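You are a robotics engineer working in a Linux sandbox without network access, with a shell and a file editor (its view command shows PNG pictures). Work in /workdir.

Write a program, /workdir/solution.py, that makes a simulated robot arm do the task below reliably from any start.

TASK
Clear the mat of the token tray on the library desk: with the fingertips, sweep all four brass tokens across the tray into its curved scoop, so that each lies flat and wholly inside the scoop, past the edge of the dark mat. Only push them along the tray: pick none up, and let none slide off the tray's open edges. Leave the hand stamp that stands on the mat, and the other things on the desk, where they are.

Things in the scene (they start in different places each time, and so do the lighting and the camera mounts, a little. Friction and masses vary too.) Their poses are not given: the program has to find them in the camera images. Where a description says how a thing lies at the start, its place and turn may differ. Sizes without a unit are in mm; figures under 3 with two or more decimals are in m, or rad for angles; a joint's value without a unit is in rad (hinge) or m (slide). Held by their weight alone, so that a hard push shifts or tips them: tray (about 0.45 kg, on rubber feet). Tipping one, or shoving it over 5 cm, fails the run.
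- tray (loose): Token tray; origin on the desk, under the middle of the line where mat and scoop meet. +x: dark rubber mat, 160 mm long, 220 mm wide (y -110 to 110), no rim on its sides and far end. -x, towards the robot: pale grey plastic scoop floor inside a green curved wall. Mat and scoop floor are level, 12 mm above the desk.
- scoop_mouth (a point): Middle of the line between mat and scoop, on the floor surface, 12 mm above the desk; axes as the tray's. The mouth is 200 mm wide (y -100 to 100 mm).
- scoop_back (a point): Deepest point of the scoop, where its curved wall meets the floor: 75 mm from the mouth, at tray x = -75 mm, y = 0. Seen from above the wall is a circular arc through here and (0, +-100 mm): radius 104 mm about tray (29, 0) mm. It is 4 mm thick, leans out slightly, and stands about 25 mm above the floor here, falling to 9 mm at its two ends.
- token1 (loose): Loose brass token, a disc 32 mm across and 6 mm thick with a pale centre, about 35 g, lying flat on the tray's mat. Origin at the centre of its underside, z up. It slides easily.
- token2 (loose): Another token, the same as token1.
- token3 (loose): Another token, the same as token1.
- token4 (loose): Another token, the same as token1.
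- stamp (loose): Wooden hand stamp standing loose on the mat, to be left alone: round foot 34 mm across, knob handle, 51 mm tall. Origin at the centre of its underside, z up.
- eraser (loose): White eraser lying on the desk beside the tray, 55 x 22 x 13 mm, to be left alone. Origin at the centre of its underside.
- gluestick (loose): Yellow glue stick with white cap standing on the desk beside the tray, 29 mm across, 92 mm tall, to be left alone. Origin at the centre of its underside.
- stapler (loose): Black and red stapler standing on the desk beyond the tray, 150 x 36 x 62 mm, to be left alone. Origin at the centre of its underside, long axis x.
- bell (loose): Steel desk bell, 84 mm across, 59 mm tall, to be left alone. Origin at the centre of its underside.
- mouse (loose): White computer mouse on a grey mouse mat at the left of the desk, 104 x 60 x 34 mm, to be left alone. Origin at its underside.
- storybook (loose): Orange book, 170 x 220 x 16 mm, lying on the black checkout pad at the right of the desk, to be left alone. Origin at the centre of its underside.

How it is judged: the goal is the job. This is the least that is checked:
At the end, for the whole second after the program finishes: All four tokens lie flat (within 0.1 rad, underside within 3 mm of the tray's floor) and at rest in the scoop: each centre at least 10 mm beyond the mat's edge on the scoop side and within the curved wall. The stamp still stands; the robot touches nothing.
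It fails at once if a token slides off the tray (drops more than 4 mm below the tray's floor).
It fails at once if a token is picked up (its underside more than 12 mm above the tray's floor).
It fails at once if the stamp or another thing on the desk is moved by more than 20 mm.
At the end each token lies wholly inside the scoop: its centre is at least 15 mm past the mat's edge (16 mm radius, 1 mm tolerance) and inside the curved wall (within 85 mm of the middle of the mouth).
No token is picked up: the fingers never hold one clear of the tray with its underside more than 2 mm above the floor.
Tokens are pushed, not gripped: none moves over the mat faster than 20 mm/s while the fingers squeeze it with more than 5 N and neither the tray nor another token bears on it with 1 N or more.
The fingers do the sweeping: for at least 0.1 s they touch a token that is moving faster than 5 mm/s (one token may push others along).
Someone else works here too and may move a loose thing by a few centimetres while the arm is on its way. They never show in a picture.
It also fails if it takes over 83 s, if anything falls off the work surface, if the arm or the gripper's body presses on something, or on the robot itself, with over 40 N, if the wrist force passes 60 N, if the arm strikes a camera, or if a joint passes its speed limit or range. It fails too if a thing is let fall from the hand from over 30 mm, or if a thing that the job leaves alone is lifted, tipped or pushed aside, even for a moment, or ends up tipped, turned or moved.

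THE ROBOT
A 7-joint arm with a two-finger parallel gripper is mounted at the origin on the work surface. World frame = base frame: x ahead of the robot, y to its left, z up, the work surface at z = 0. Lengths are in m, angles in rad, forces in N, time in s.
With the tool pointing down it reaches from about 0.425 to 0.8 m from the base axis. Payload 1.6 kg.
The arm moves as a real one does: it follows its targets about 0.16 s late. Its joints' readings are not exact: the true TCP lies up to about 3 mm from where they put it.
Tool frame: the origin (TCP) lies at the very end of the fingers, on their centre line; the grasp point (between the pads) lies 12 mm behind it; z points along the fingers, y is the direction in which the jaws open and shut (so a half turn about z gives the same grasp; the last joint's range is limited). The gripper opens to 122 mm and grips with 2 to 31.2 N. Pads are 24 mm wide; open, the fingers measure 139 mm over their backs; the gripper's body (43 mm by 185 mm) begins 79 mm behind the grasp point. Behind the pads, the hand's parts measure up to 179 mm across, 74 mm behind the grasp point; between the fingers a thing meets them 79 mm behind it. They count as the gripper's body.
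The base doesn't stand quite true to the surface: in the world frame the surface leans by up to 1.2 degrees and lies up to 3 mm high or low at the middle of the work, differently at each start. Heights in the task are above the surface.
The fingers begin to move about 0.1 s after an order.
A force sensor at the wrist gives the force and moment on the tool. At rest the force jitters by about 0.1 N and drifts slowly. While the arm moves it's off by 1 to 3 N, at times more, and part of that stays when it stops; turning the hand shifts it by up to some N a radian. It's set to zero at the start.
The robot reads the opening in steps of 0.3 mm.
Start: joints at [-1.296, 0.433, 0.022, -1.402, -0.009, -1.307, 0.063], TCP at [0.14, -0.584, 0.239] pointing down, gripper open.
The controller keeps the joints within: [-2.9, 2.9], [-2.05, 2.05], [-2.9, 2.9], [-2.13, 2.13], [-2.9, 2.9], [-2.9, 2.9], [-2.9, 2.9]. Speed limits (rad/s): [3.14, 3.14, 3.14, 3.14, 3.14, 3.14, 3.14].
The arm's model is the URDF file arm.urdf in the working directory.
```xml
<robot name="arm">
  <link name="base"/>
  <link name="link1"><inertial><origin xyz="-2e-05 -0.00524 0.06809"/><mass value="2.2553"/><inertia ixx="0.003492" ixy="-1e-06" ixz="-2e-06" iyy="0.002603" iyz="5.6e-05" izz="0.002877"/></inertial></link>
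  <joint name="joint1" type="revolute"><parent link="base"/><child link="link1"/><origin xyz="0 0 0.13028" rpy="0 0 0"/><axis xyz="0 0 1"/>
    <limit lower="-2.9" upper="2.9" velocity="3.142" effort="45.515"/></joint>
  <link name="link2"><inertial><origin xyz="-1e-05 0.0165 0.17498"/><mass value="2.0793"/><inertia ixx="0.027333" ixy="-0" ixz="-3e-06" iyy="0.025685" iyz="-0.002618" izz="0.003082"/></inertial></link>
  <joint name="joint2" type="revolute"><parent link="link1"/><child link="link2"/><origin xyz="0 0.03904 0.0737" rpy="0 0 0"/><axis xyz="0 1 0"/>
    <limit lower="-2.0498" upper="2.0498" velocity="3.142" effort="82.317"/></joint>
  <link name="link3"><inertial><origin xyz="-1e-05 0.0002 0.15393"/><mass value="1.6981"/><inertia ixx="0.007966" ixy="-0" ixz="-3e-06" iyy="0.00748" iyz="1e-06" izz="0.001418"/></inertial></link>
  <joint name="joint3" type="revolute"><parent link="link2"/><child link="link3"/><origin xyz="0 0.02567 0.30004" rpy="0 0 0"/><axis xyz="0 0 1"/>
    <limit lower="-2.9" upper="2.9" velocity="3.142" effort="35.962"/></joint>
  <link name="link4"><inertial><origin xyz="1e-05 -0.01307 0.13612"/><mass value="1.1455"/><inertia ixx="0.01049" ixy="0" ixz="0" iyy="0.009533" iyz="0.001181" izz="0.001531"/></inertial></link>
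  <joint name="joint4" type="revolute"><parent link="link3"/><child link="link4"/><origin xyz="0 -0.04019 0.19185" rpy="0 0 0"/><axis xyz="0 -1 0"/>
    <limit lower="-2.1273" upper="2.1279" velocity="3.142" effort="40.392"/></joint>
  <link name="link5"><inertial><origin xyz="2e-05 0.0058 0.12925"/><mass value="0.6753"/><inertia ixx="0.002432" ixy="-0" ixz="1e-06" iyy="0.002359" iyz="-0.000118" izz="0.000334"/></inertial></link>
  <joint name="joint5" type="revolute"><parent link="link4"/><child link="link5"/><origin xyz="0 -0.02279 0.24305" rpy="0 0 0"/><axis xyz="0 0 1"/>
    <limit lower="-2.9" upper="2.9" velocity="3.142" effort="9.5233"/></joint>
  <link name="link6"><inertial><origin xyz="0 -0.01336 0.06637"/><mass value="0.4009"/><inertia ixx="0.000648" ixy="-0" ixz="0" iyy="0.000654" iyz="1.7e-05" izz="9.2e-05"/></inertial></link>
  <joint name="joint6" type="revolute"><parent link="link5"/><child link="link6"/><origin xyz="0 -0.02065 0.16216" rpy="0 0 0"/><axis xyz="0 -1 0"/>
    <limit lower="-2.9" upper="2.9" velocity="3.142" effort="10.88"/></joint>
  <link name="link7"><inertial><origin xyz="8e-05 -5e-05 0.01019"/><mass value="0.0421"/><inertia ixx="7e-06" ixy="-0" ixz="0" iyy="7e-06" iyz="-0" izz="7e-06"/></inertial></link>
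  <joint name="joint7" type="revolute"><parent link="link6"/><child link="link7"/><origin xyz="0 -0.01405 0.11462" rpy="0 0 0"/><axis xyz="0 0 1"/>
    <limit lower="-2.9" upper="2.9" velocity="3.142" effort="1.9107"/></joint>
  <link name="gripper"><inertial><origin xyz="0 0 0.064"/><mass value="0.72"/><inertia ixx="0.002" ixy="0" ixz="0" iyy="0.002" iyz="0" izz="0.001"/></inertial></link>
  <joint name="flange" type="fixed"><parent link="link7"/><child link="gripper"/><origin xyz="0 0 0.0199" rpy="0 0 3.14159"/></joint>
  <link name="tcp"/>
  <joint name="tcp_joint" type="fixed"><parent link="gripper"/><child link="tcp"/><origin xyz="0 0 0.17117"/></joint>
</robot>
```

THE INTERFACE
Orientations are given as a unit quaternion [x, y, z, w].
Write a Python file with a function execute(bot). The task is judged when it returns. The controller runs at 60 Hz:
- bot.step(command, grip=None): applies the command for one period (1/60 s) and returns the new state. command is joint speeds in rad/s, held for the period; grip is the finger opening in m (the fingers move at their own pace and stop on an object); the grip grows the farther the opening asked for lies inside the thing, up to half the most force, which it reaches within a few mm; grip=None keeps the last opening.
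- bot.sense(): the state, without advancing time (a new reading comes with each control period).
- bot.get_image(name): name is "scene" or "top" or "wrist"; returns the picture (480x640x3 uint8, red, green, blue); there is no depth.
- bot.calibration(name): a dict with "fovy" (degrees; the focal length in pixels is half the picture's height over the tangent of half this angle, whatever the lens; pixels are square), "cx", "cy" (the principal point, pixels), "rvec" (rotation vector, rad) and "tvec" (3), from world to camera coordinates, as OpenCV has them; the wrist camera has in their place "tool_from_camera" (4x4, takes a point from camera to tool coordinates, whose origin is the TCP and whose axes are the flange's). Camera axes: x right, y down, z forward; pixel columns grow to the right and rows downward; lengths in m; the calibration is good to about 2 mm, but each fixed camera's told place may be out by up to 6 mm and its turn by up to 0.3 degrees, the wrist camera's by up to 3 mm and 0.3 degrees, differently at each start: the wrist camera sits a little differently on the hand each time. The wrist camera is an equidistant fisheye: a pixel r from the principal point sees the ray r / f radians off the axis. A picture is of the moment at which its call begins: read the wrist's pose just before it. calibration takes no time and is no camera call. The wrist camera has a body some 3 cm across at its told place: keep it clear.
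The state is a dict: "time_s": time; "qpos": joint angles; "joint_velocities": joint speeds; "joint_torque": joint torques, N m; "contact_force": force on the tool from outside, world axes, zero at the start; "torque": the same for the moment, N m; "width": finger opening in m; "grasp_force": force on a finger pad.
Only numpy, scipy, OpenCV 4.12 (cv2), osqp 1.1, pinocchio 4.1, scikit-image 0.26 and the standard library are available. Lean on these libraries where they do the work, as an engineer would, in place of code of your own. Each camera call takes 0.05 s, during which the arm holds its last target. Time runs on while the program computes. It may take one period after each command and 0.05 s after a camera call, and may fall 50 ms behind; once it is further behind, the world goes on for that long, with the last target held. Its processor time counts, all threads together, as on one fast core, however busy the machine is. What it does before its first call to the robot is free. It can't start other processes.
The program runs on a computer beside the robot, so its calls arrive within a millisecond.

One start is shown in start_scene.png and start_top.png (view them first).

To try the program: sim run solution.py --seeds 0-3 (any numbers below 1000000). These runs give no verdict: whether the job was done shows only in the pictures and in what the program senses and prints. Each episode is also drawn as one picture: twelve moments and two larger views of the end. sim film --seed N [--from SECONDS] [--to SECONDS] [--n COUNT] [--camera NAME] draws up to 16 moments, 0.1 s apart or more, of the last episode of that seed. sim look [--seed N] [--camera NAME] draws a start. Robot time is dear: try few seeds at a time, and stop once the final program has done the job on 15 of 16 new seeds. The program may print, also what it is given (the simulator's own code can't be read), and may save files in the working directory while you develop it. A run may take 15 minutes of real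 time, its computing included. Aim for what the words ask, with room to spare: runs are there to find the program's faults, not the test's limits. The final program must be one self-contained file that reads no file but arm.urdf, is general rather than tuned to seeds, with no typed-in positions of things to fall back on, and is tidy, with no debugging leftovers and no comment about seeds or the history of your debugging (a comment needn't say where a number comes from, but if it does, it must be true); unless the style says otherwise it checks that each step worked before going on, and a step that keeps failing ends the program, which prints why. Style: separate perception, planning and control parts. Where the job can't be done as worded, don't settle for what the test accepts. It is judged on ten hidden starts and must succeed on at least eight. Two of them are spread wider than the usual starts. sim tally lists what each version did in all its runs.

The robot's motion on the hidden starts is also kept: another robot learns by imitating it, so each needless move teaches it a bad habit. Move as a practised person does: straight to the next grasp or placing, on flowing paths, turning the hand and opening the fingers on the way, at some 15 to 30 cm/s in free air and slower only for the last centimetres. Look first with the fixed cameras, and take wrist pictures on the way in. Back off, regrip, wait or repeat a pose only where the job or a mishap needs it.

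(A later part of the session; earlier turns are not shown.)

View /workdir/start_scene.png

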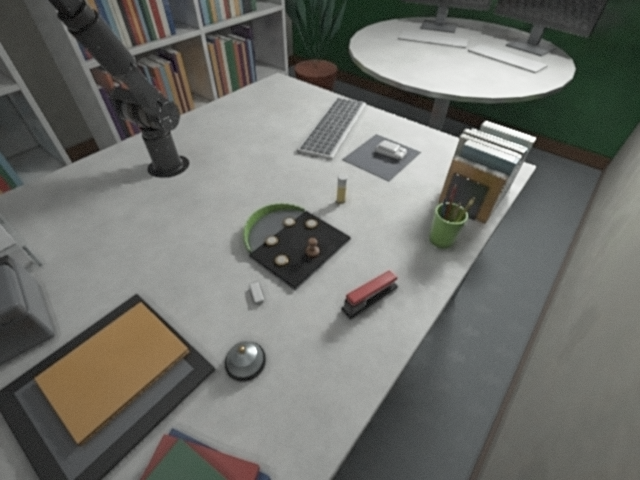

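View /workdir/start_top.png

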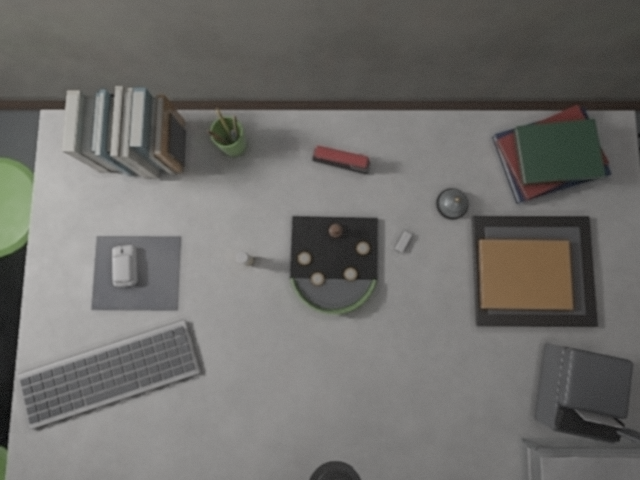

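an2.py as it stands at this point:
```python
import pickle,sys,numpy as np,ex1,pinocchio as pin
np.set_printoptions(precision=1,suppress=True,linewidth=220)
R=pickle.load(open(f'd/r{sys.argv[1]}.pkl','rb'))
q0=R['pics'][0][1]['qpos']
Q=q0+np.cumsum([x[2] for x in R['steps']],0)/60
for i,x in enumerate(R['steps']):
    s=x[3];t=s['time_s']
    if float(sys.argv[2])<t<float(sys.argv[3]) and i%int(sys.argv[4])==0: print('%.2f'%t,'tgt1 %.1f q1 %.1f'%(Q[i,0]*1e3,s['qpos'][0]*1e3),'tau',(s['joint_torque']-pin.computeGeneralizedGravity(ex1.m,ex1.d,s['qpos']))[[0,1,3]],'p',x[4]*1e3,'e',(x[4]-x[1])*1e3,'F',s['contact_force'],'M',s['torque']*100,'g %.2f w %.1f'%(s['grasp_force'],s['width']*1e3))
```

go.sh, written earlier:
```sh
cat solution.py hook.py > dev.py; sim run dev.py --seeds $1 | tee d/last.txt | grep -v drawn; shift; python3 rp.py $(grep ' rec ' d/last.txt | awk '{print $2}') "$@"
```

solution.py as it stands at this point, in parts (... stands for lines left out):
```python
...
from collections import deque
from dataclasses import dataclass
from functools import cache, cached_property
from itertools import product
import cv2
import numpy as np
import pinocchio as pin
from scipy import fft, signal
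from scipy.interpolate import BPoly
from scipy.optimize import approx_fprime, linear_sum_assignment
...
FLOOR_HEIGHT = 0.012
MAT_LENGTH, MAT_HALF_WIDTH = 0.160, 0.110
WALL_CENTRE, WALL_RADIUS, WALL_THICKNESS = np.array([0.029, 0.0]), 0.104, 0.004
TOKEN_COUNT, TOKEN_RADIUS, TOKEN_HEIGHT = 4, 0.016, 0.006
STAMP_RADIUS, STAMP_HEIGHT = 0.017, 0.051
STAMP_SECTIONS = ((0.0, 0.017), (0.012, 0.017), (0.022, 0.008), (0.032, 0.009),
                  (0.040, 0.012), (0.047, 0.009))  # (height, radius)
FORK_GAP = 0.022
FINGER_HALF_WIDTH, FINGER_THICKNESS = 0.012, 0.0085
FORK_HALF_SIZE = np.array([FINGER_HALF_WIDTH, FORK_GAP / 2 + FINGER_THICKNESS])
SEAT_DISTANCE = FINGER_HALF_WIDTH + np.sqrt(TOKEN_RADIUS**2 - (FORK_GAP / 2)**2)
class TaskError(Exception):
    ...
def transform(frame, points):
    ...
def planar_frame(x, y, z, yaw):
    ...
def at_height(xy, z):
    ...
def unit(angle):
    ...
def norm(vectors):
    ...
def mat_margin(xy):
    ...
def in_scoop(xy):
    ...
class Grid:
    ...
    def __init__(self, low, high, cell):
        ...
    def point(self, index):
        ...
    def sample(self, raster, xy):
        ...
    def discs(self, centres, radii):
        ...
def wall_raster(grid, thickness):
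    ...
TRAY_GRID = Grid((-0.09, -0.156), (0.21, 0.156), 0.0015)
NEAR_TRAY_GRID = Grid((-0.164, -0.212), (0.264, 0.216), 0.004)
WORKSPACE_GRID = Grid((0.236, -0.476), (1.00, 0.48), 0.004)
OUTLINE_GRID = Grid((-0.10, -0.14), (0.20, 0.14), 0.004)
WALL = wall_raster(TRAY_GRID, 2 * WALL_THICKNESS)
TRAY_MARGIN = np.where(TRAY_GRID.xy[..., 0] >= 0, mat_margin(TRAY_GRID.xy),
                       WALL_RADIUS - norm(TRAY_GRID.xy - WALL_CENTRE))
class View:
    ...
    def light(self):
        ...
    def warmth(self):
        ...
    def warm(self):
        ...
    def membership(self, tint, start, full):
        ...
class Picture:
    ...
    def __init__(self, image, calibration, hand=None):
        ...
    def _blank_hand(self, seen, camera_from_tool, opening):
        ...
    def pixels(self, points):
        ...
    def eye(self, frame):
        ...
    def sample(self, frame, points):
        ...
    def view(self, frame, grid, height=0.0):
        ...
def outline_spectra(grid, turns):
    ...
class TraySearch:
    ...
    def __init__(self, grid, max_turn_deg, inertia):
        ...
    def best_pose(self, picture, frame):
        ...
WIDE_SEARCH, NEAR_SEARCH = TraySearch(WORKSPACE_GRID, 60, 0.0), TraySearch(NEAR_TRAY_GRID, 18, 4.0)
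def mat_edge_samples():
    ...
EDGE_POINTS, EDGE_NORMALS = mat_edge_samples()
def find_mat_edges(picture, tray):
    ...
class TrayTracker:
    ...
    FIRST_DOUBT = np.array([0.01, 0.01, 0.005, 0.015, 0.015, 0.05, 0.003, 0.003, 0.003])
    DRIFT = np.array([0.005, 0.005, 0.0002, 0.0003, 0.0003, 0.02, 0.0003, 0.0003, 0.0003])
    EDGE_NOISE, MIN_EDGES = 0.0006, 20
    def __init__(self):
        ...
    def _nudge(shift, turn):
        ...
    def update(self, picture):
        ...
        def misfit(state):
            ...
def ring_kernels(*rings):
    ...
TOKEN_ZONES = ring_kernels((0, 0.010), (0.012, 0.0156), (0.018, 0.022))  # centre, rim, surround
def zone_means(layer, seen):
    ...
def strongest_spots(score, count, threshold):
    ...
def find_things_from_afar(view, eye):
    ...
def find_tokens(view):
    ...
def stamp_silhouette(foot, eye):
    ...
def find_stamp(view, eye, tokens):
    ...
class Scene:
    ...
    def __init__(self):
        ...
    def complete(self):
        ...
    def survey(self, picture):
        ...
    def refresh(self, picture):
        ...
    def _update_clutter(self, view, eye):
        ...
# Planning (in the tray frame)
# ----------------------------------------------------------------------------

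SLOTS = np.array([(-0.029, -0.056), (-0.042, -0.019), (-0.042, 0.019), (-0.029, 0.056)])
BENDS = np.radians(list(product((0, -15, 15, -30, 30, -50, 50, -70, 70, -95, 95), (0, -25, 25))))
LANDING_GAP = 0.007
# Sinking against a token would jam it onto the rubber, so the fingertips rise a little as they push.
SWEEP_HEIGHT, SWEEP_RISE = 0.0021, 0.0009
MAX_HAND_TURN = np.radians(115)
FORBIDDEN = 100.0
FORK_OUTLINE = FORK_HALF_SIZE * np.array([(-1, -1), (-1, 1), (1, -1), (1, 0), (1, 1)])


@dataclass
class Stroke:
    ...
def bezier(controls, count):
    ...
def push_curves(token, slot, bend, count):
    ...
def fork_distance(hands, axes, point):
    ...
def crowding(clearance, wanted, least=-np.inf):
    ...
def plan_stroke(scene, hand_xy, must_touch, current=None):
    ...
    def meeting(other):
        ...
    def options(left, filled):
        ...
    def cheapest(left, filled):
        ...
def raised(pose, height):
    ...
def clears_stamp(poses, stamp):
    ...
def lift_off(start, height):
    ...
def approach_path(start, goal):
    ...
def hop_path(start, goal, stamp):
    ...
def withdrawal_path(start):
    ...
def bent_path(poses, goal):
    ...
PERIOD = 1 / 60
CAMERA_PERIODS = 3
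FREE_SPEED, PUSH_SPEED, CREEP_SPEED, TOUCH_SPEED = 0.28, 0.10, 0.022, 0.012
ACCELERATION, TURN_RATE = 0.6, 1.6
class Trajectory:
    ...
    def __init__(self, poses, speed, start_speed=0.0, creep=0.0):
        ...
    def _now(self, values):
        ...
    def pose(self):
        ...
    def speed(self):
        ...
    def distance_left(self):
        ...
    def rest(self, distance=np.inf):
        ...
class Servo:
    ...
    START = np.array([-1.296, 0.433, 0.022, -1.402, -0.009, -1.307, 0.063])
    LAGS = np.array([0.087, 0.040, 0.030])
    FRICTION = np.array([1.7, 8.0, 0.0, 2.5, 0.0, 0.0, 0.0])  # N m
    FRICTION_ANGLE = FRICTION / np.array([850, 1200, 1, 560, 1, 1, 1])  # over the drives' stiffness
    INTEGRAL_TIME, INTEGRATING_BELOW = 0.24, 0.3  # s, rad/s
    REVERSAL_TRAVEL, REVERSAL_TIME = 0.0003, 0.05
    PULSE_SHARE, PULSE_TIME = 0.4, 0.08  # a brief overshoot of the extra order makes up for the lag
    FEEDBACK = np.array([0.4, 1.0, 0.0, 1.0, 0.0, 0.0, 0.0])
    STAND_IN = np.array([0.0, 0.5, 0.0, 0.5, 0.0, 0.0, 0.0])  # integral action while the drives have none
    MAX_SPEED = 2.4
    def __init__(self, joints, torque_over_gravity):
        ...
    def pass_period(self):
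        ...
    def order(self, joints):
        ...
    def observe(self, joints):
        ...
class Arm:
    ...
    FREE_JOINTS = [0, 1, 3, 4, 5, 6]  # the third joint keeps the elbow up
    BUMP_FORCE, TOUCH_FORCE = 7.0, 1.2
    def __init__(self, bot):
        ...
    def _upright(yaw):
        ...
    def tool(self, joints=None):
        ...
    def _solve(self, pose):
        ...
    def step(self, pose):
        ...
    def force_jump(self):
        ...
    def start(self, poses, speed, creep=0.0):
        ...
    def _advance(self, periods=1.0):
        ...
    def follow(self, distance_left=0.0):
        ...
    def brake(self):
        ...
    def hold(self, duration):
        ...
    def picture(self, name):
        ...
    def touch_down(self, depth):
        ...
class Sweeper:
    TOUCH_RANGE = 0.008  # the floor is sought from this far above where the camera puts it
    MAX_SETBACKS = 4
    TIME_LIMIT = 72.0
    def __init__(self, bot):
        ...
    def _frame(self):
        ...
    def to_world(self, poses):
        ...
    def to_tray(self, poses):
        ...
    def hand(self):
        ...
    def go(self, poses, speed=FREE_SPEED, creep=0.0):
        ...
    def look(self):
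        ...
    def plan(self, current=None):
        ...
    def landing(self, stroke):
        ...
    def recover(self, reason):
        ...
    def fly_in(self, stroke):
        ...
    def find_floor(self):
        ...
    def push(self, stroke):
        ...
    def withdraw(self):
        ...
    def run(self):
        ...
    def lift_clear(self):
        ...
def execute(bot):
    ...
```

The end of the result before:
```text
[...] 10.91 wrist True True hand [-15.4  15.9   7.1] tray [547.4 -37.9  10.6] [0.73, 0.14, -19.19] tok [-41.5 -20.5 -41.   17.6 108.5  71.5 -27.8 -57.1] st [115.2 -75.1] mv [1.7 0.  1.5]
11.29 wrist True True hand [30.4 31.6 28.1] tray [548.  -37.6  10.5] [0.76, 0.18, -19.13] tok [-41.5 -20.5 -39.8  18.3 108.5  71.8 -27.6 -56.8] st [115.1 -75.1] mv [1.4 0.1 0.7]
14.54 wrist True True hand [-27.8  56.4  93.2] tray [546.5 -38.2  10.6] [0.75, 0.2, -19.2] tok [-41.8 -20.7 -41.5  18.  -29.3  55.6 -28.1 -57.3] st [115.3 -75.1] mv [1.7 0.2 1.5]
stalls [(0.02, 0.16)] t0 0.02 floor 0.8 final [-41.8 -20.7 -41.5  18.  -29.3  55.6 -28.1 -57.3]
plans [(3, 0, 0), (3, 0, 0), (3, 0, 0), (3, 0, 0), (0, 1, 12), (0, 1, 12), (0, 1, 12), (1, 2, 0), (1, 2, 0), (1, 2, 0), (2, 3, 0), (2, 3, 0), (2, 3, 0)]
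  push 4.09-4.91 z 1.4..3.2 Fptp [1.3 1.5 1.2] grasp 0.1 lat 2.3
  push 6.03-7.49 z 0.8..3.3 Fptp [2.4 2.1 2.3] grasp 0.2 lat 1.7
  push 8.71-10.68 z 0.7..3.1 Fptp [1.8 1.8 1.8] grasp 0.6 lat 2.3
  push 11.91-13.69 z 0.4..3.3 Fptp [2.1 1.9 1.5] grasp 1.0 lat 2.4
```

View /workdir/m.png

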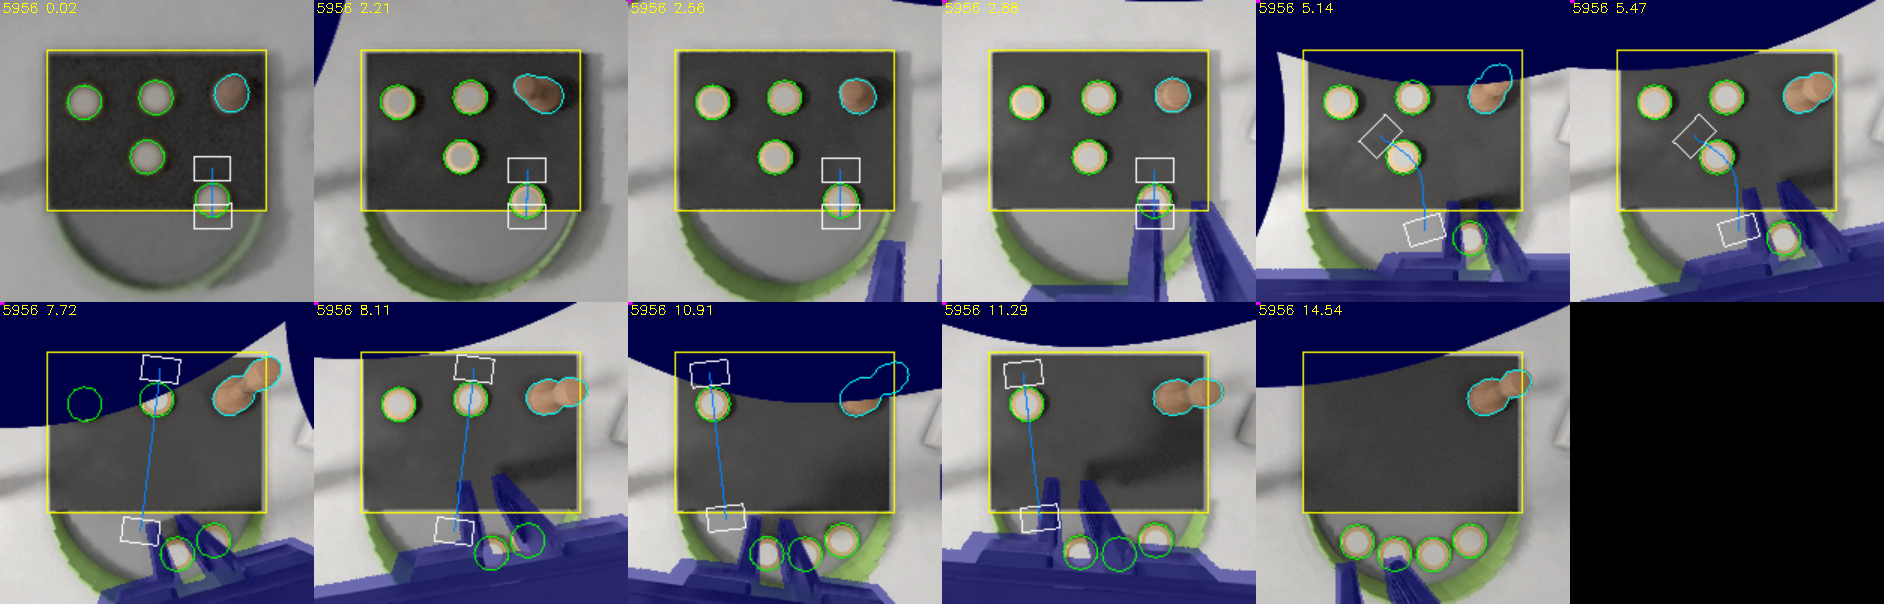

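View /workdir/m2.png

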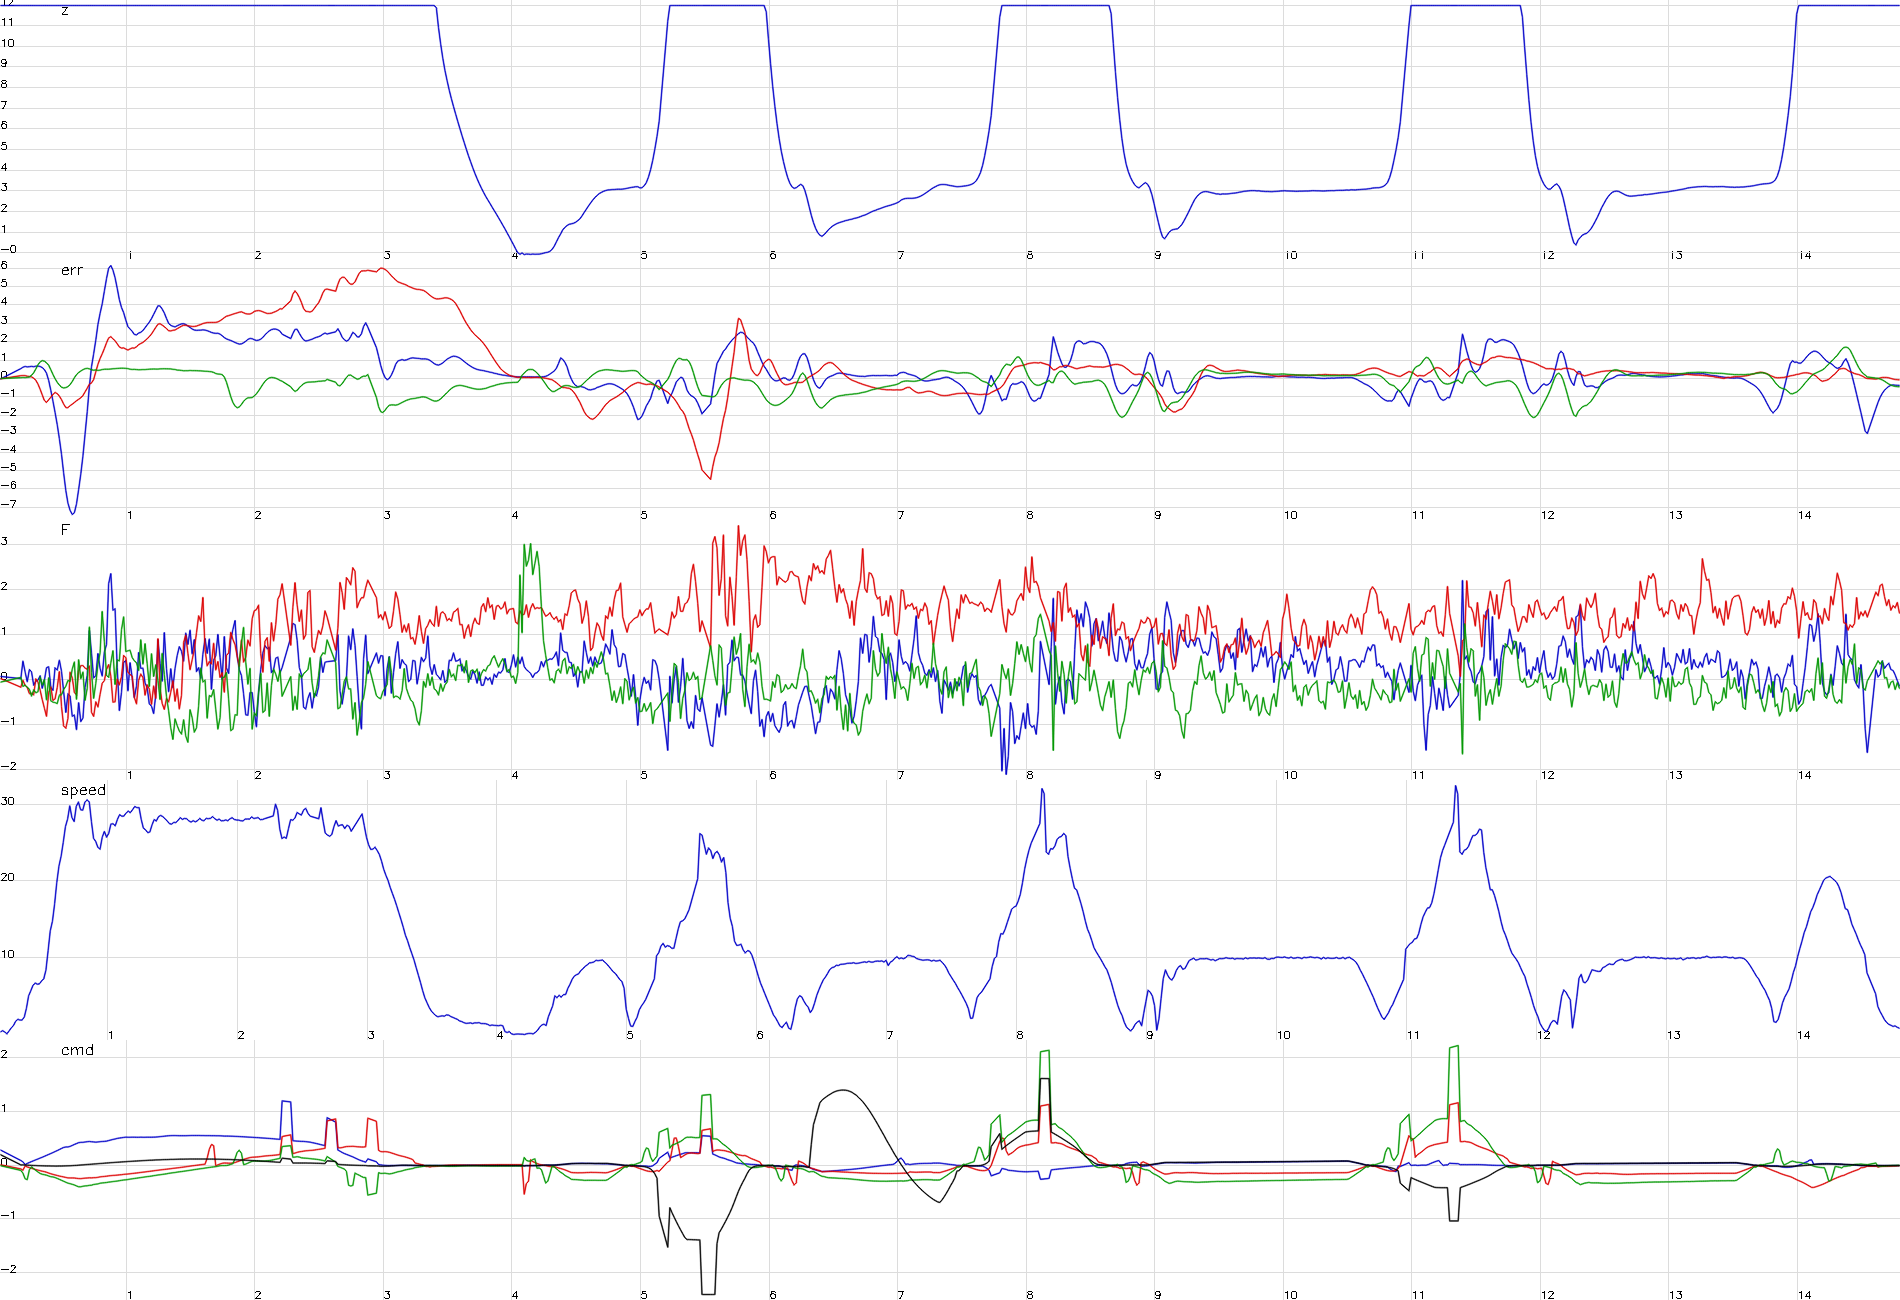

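```bash
cd /workdir; python3 an2.py 59561 11.8 12.6 2 | cut -c1-130; sed -i 's/SWEEP_HEIGHT, SWEEP_RISE = 0.0021, 0.0009/SWEEP_HEIGHT, SWEEP_RISE = 0.0025, 0.0005/' solution.py; bash go.sh 3-8
```

View /workdir/m.png

```text
11.81 tgt1 21.2 q1 15.3 tau [1.4 8.  1.6] p [697.5 -11.6  27.7] e [ 1.6  1.1 -0.3] F [0.8 1.3 0.9] M [-0.7 -5.8 -0.2] g 0.00 w 21.
11.84 tgt1 21.0 q1 15.5 tau [1.3 7.8 1.8] p [699.1 -11.5  24.8] e [ 1.1  1.1 -0.8] F [ 0.8  1.2 -0. ] M [-0.4 -5.8 -0.8] g 0.00 w 
11.88 tgt1 20.8 q1 15.7 tau [1.4 7.3 2.2] p [699.9 -11.4  21.9] e [ 0.3  1.  -1.4] F [0.7 1.4 0. ] M [-0.8 -5.  -1.9] g 0.00 w 21.
11.91 tgt1 20.6 q1 15.7 tau [1.4 7.1 2.6] p [700.3 -11.4  19.3] e [-0.5  1.  -1.9] F [ 0.2  1.7 -0.2] M [-0.3 -1.9 -1.4] g 0.00 w 
11.94 tgt1 20.6 q1 15.8 tau [1.4 7.  2.7] p [700.9 -11.4  17.3] e [-0.8  0.9 -2.1] F [ 0.3  1.4 -0.1] M [-0.2 -1.8 -0.8] g 0.00 w 
11.97 tgt1 20.6 q1 15.8 tau [1.4 7.1 2.6] p [701.6 -11.4  16.1] e [-0.6  0.8 -1.9] F [ 0.5  1.8 -0.1] M [-1.3 -2.6 -0.7] g 0.00 w 
12.01 tgt1 20.8 q1 15.8 tau [1.4 7.5 2.1] p [702.2 -11.5  15.4] e [-0.3  0.7 -1.5] F [0.4 1.4 0.2] M [-0.1 -3.7 -0.8] g 0.00 w 21.
12.04 tgt1 20.9 q1 15.9 tau [1.4 7.9 0. ] p [702.3 -11.5  15.1] e [-0.3  0.6 -1.1] F [ 0.2  1.4 -0.1] M [-1.  -1.7 -0.6] g 0.00 w 
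12.07 tgt1 21.1 q1 16.0 tau [ 1.5  2.4 -1.6] p [702.3 -11.4  15. ] e [-0.2  0.6 -0.6] F [ 0.2  1.5 -0.4] M [-0.6 -0.6 -0.4] g 0.00
12.11 tgt1 21.3 q1 16.2 tau [ 1.4 -4.7 -2.5] p [702.6 -11.3  15.2] e [0.4 0.5 0. ] F [ 0.1  1.6 -0.1] M [-0.4 -1.4 -0.4] g 0.00 w 
12.14 tgt1 21.4 q1 16.4 tau [ 1.4 -7.1 -2.7] p [703.2 -11.2  15.1] e [1.3 0.5 0.3] F [ 0.8  1.8 -0. ] M [-1.3 -6.7 -0.6] g 0.00 w 
12.18 tgt1 21.7 q1 16.6 tau [ 1.4 -8.1 -2.9] p [702.8 -11.   14.6] e [ 1.4  0.6 -0.1] F [ 1.   1.9 -0. ] M [-0.1 -7.7 -1. ] g 0.00
12.21 tgt1 22.3 q1 16.9 tau [ 1.4 -8.8 -2.3] p [701.2 -10.9  13.6] e [ 0.5  0.6 -0.8] F [ 0.5  1.1 -0.1] M [-0.5 -1.6 -1.4] g 0.00
12.24 tgt1 23.1 q1 17.1 tau [ 1.4 -9.6 -2.1] p [699.7 -10.7  12.7] e [-0.2  0.5 -1.7] F [ 0.5  1.4 -0.6] M [-0.7 -1.6 -1.2] g 0.00
12.28 tgt1 24.1 q1 17.4 tau [ 1.5 -9.8 -2.5] p [699.  -10.6  12.3] e [ 0.1  0.4 -2. ] F [1.4 1.  0.8] M [ -1.  -24.8  -5.8] g 0.97
12.31 tgt1 25.2 q1 17.7 tau [ 1.7 -9.  -2.9] p [697.8 -10.4  12.7] e [ 0.4  0.3 -1.6] F [ 1.7  1.7 -0.2] M [  1.6 -13.   -0.4] g 0
12.34 tgt1 26.4 q1 18.3 tau [ 1.6 -8.8 -2.4] p [695.3 -10.1  12.8] e [-0.3  0.2 -1.5] F [0.3 1.3 0.2] M [-0.4 -1.6 -1. ] g 0.06 w 
12.38 tgt1 27.5 q1 19.1 tau [ 1.6 -9.3 -2.4] p [693.1  -9.5  13. ] e [-0.4  0.2 -1.3] F [ 0.4  1.7 -0.3] M [-2.5 -5.7 -0.9] g 0.08
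12.41 tgt1 28.6 q1 20.0 tau [ 1.5 -9.2 -2.3] p [690.7  -8.9  13.3] e [-0.4  0.3 -1. ] F [ 0.4  1.7 -0.1] M [-0.8 -7.  -0.5] g 0.08
12.44 tgt1 29.7 q1 21.0 tau [ 1.4 -8.7 -2.3] p [688.   -8.3  13.7] e [-0.5  0.4 -0.7] F [ 0.7  1.5 -0.2] M [-1.2 -5.1 -0.3] g 0.10
12.47 tgt1 30.9 q1 22.1 tau [ 1.4 -8.4 -2.4] p [685.3  -7.6  14.1] e [-0.3  0.4 -0.2] F [ 0.2  1.1 -0.1] M [-1.4 -4.3 -1.2] g 0.10
12.51 tgt1 32.0 q1 23.2 tau [ 1.4 -8.3 -2.4] p [682.6  -6.9  14.5] e [-0.1  0.4  0.1] F [ 0.8  0.9 -0.1] M [-0.9 -4.5 -0.6] g 0.08
12.54 tgt1 33.2 q1 24.3 tau [ 1.4 -8.  -2.4] p [679.7  -6.2  14.8] e [0.  0.5 0.4] F [ 0.3  1.4 -0.3] M [-0.7 -4.7 -0.1] g 0.08 w 
12.57 tgt1 34.4 q1 25.4 tau [ 1.4 -8.  -2.4] p [676.7  -5.5  14.9] e [0.1 0.4 0.5] F [ 0.6  1.6 -0.5] M [-1.  -5.6 -0.8] g 0.10 w 
seed 3: ran (15.82 s, 0.35 s of it while the program computed)
  peaks (forces smoothed over 0.04 s; joint_speed as a share of its limit): {'wrist_N': 2.17, 'joint_speed': 0.27}
  printed:
    All four tokens are in the scoop.
    rec 51411
seed 4: ran (15.6 s, 0.28 s of it while the program computed)
  peaks (forces smoothed over 0.04 s; joint_speed as a share of its limit): {'wrist_N': 3.08, 'joint_speed': 0.37}
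  printed:
    All four tokens are in the scoop.
    rec 22480
seed 5: ran (15.23 s, 0.32 s of it while the program computed)
  peaks (forces smoothed over 0.04 s; joint_speed as a share of its limit): {'wrist_N': 2.07, 'joint_speed': 0.25}
  printed:
    All four tokens are in the scoop.
    rec 69764
seed 6: ran (16.53 s, 0.2 s of it while the program computed)
  peaks (forces smoothed over 0.04 s; joint_speed as a share of its limit): {'wrist_N': 2.53, 'joint_speed': 0.5}
  printed:
    All four tokens are in the scoop.
    rec 88402
seed 7: ran (17.53 s)
  peaks (forces smoothed over 0.04 s; joint_speed as a share of its limit): {'wrist_N': 3.52, 'joint_speed': 0.44}
  printed:
    All four tokens are in the scoop.
    rec 97053
seed 8: ran (16.02 s, 0.11 s of it while the program computed)
  peaks (forces smoothed over 0.04 s; joint_speed as a share of its limit): {'wrist_N': 2.16, 'joint_speed': 0.48}
  printed:
    All four tokens are in the scoop.
    rec 56776
6 run
== 51411
 5.13 wrist True True hand [-16.1 -23.    6.2] tray [ 539.3 -126.3    8.8] [0.61, -1.19, 3.32] tok [ 29.4  36.9  86.4 -69.8 118.9  17.2 -37.5 -20.8] st [112.3  79.3] mv [4.9 0.2 0.8]
 7.22 wrist True True hand [-3.9 49.1  6. ] tray [ 538.7 -125.7    8.8] [0.57, -1.23, 3.33] tok [-24.2  53.5  86.3 -69.8 118.9  17.  -37.4 -20.4] st [113.9  79.3] mv [5.4 1.6 0.7]
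stalls [(0.02, 0.15), (5.42, 0.13), (7.73, 0.16)] t0 0.02 floor -0.7 final [-24.8  54.2 -26.2 -57.6 -38.3  18.8 -38.  -20.4]
plans [(3, 1, 0), (3, 1, 0), (3, 1, 0), (3, 1, 0), (0, 3, 0), (0, 3, 0), (0, 3, 0), (2, 2, 0), (2, 2, 0), (2, 2, 0), (1, 0, 0), (1, 0, 0), (1, 0, 0)]
  push 4.12-4.90 z 1.9..3.4 Fptp [1.2 1.1 1.3] grasp 0.1 lat 1.5
  push 5.97-6.98 z 1.8..3.5 Fptp [1.5 1.7 1.3] grasp 0.3 lat 4.6
  push 8.54-10.54 z 0.8..3.6 Fptp [2.2 1.4 2.5] grasp 0.9 lat 3.3
  push 11.76-13.31 z 0.5..3.3 Fptp [2.  1.9 1.2] grasp 0.3 lat 6.0
== 22480
 2.55 wrist True True hand [ -30.7 -207.2  179.2] tray [570.7  43.5  13.9] [-0.18, 0.27, -19.42] tok [100.2   6.1  94.8  72.3   8.8  40.7   1.7 -25.6] st [115.4 -70.7] mv [2.2 4.3 9.4]
 5.47 wrist True True hand [-16.5 -22.7   9.4] tray [568.9  43.3  13.5] [-0.24, 0.32, -19.47] tok [ 99.9   5.3  94.6  71.1   8.6  39.7 -38.4 -20.8] st [114.1 -72.2] mv [4.  0.  0.8]
stalls [(0.02, 0.18), (3.22, 0.12), (10.82, 0.13)] t0 0.02 floor 2.7 final [-26.2 -55.6 -26.9  58.  -38.5  18.9 -38.3 -20.4]
plans [(3, 1, 0), (3, 1, 0), (3, 1, 0), (3, 1, 0), (2, 2, 0), (2, 2, 0), (2, 2, 0), (0, 0, 0), (0, 0, 0), (0, 0, 0), (1, 3, 0), (1, 3, 0), (1, 3, 0)]
  push 4.37-5.23 z 2.0..3.4 Fptp [1.5 2.4 1.3] grasp 0.2 lat 6.1
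  push 6.25-7.20 z 1.3..3.3 Fptp [1.3 1.3 1.2] grasp 0.2 lat 2.0
  push 8.37-10.18 z 0.7..3.5 Fptp [2.1 1.5 1.9] grasp 0.2 lat 5.5
  push 11.57-13.20 z 0.0..3.6 Fptp [1.5 2.3 1.5] grasp 0.2 lat 6.1
== 69764
 5.46 wrist True True hand [ -2.5 -52.5   8.4] tray [486.5 101.   11.7] [1.21, -0.05, -12.45] tok [101.7  -7.9  86.3  77.6 -24.4 -56.6  -3.4  14.4] st [118.6 -76.7] mv [4.6 0.  1. ]
 7.32 wrist True True hand [-15.6  15.8   8.5] tray [485.3 100.9  11.7] [1.2, -0.03, -12.45] tok [101.7  -8.1  85.7  77.5 -24.6 -56.4 -35.5  16.4] st [120.3 -78.4] mv [7.  0.  1.2]
10.05 wrist True True hand [-4.3 60.4  8.1] tray [485.2 102.   11.7] [1.17, 0.06, -12.51] tok [101.5  -8.1 -23.   55.  -24.2 -56.  -35.2  16.8] st [119.6 -79.5] mv [6.  0.  0.5]
stalls [(0.02, 0.26), (5.46, 0.14), (5.78, 0.12)] t0 0.02 floor 1.7 final [-38.3 -19.8 -23.2  55.1 -24.7 -56.6 -35.7  16.9]
plans [(2, 0, 0), (2, 0, 0), (2, 0, 0), (2, 0, 0), (3, 2, 0), (3, 2, 0), (3, 2, 0), (1, 3, 0), (1, 3, 0), (1, 3, 0), (0, 1, 0), (0, 1, 0), (0, 1, 0)]
  push 4.41-5.22 z 2.1..3.2 Fptp [1.4 1.2 1.4] grasp 0.1 lat 1.8
  push 6.30-7.08 z 2.4..3.3 Fptp [1.5 1.4 1.4] grasp 0.1 lat 1.9
  push 8.25-9.82 z 1.5..3.5 Fptp [1.7 1.5 2. ] grasp 0.4 lat 2.1
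  push 11.00-12.83 z 1.5..3.5 Fptp [2.1 2.2 2. ] grasp 0.5 lat 7.8
== 88402
stalls [(0.02, 0.16), (2.59, 0.12), (5.6, 0.12)] t0 0.02 floor -1.7 final [-40.7  19.6 -26.3 -57.2 -27.8  54.7 -40.9 -20. ]
plans [(1, 0, 0), (1, 0, 0), (1, 0, 0), (1, 0, 0), (0, 2, 0), (0, 2, 0), (0, 2, 0), (2, 3, 0), (2, 3, 0), (2, 3, 0), (3, 1, 0), (3, 1, 0), (3, 1, 0)]
  push 4.45-5.37 z 2.1..3.3 Fptp [2.  1.5 0.9] grasp 0.1 lat 2.9
  push 6.58-8.43 z 1.2..3.2 Fptp [1.4 1.7 2. ] grasp 0.1 lat 5.4
  push 9.48-10.73 z 1.5..3.3 Fptp [1.1 1.6 1.7] grasp 0.1 lat 3.1
  push 12.02-14.13 z 1.0..3.4 Fptp [2.  1.8 1.6] grasp 0.4 lat 7.7
== 97053
stalls [] t0 0.02 floor -0.3 final [-39.5 -19.4 -27.7 -56.3 -26.2  55.9 -39.7  19.4]
plans [(3, 2, 0), (3, 2, 0), (3, 2, 0), (3, 2, 0), (0, 1, 11), (0, 1, 11), (0, 1, 11), (1, 0, 0), (1, 0, 0), (1, 0, 0), (2, 3, 0), (2, 3, 0), (2, 3, 0)]
  push 4.52-5.58 z 2.1..3.1 Fptp [1.1 1.4 1.3] grasp 0.1 lat 1.3
  push 7.00-8.50 z 1.8..3.1 Fptp [2.9 3.7 2.2] grasp 0.1 lat 6.9
  push 9.75-11.53 z 1.1..3.2 Fptp [1.7 1.5 1.5] grasp 0.1 lat 2.3
  push 13.25-15.13 z 1.2..3.2 Fptp [1.4 1.  2.2] grasp 0.1 lat 2.0
== 56776
 5.81 wrist True True hand [-16.2  19.    6.3] tray [514.3  11.5  13.7] [0.15, 0.36, 12.61] tok [ 51.8  57.7  62.2 -36.1 116.8 -73.4 -41.5  14.5] st [123.   -4.5] mv [4.5 0.  1.3]
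stalls [(0.02, 0.18)] t0 0.02 floor -0.8 final [-26.3  57.2 -41.  -17.5 -27.7 -55.2 -41.7  14.3]
plans [(3, 2, 9), (3, 2, 9), (3, 2, 9), (3, 2, 9), (0, 3, 0), (0, 3, 0), (0, 3, 0), (1, 1, 9), (1, 1, 9), (1, 1, 9), (2, 0, 0), (2, 0, 0), (2, 0, 0)]
  push 4.49-5.58 z 2.2..3.2 Fptp [3.1 4.  1.5] grasp 0.1 lat 6.3
  push 6.61-7.81 z 2.0..3.3 Fptp [1.7 1.2 2.2] grasp 0.1 lat 5.2
  push 8.97-10.51 z 1.7..3.3 Fptp [3.7 3.5 2.1] grasp 0.1 lat 5.6
  push 11.76-13.62 z 0.9..3.3 Fptp [1.6 2.  1.8] grasp 0.2 lat 2.8
```

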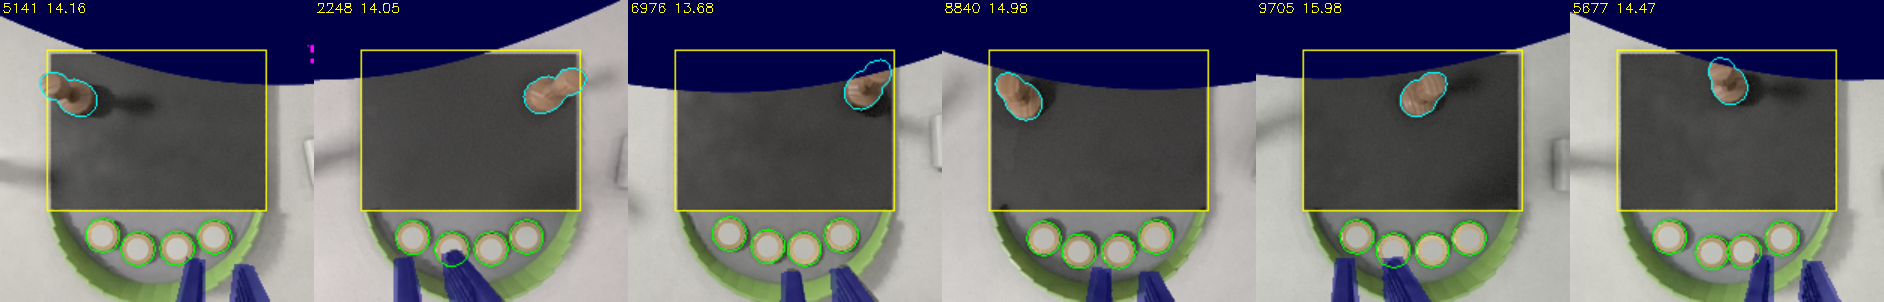

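```bash
cd /workdir; cat > an9.py <<'E'
import pickle,glob,numpy as np,ex1,pinocchio as pin
np.set_printoptions(precision=3,suppress=True)
for f in glob.glob('d/r?????.pkl'):
    S=[x[3] for x in pickle.load(open(f,'rb'))['steps']]
    G=np.array([pin.computeGeneralizedGravity(ex1.m,ex1.d,s['qpos']).copy() for s in S]);T=np.array([s['joint_torque'] for s in S])-G;V=np.array([s['joint_velocities'] for s in S])
    o=[]
    for j in (1,3):
        m=np.abs(V[:,j])>.03;s=np.sign(V[m,j]);g=np.abs(G[m,j]);c=np.linalg.lstsq(np.c_[s,s*(g-g.mean()),s*0+1],T[m,j],rcond=None)[0];o.append((g.min().round(1).item(),g.mean().round(1).item(),g.max().round(1).item(),c))
    print(f,o)
import solution as S
for r in (.44,.43,.42,.41): print(r,ex1.ik(S.planar_frame(r,0,.012,0)@np.diag([1,-1,-1,1.]),S.Servo.START*[0,1,1,1,1,1,1]))
E
python3 an9.py
```

```text
d/r22480.pkl [(12.7, 20.7, 26.3, array([7.213, 0.226, 0.142])), (6.0, 7.0, 8.3, array([2.223, 0.104, 0.009]))]
d/r51411.pkl [(15.0, 20.7, 25.6, array([ 7.17 ,  0.212, -0.116])), (5.7, 6.8, 8.3, array([ 2.244, -0.01 , -0.234]))]
d/r88402.pkl [(13.8, 19.6, 25.2, array([6.954, 0.232, 0.168])), (5.6, 6.7, 8.3, array([2.163, 0.141, 0.039]))]
d/r97053.pkl [(12.1, 19.2, 24.9, array([ 6.868,  0.243, -0.141])), (5.5, 6.6, 8.3, array([ 2.116,  0.067, -0.111]))]
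d/r56776.pkl [(11.3, 18.8, 24.8, array([6.771, 0.234, 0.044])), (5.5, 6.6, 8.3, array([ 2.139,  0.135, -0.015]))]
d/r69764.pkl [(10.5, 17.8, 23.2, array([6.462, 0.245, 0.02 ])), (5.3, 6.5, 8.3, array([ 2.137,  0.068, -0.124]))]
d/r59561.pkl [(14.3, 20.7, 25.9, array([ 7.233,  0.238, -0.057])), (5.7, 6.8, 8.3, array([ 2.181,  0.098, -0.066]))]
0.44 [ 0.057  0.431  0.022 -2.103 -0.016 -0.608  0.091]
0.43 [ 0.059  0.418  0.022 -2.128 -0.016 -0.596  0.092]
0.42 [ 0.061  0.404  0.022 -2.153 -0.016 -0.584  0.094]
0.41 [ 0.063  0.391  0.022 -2.178 -0.015 -0.573  0.096]
```

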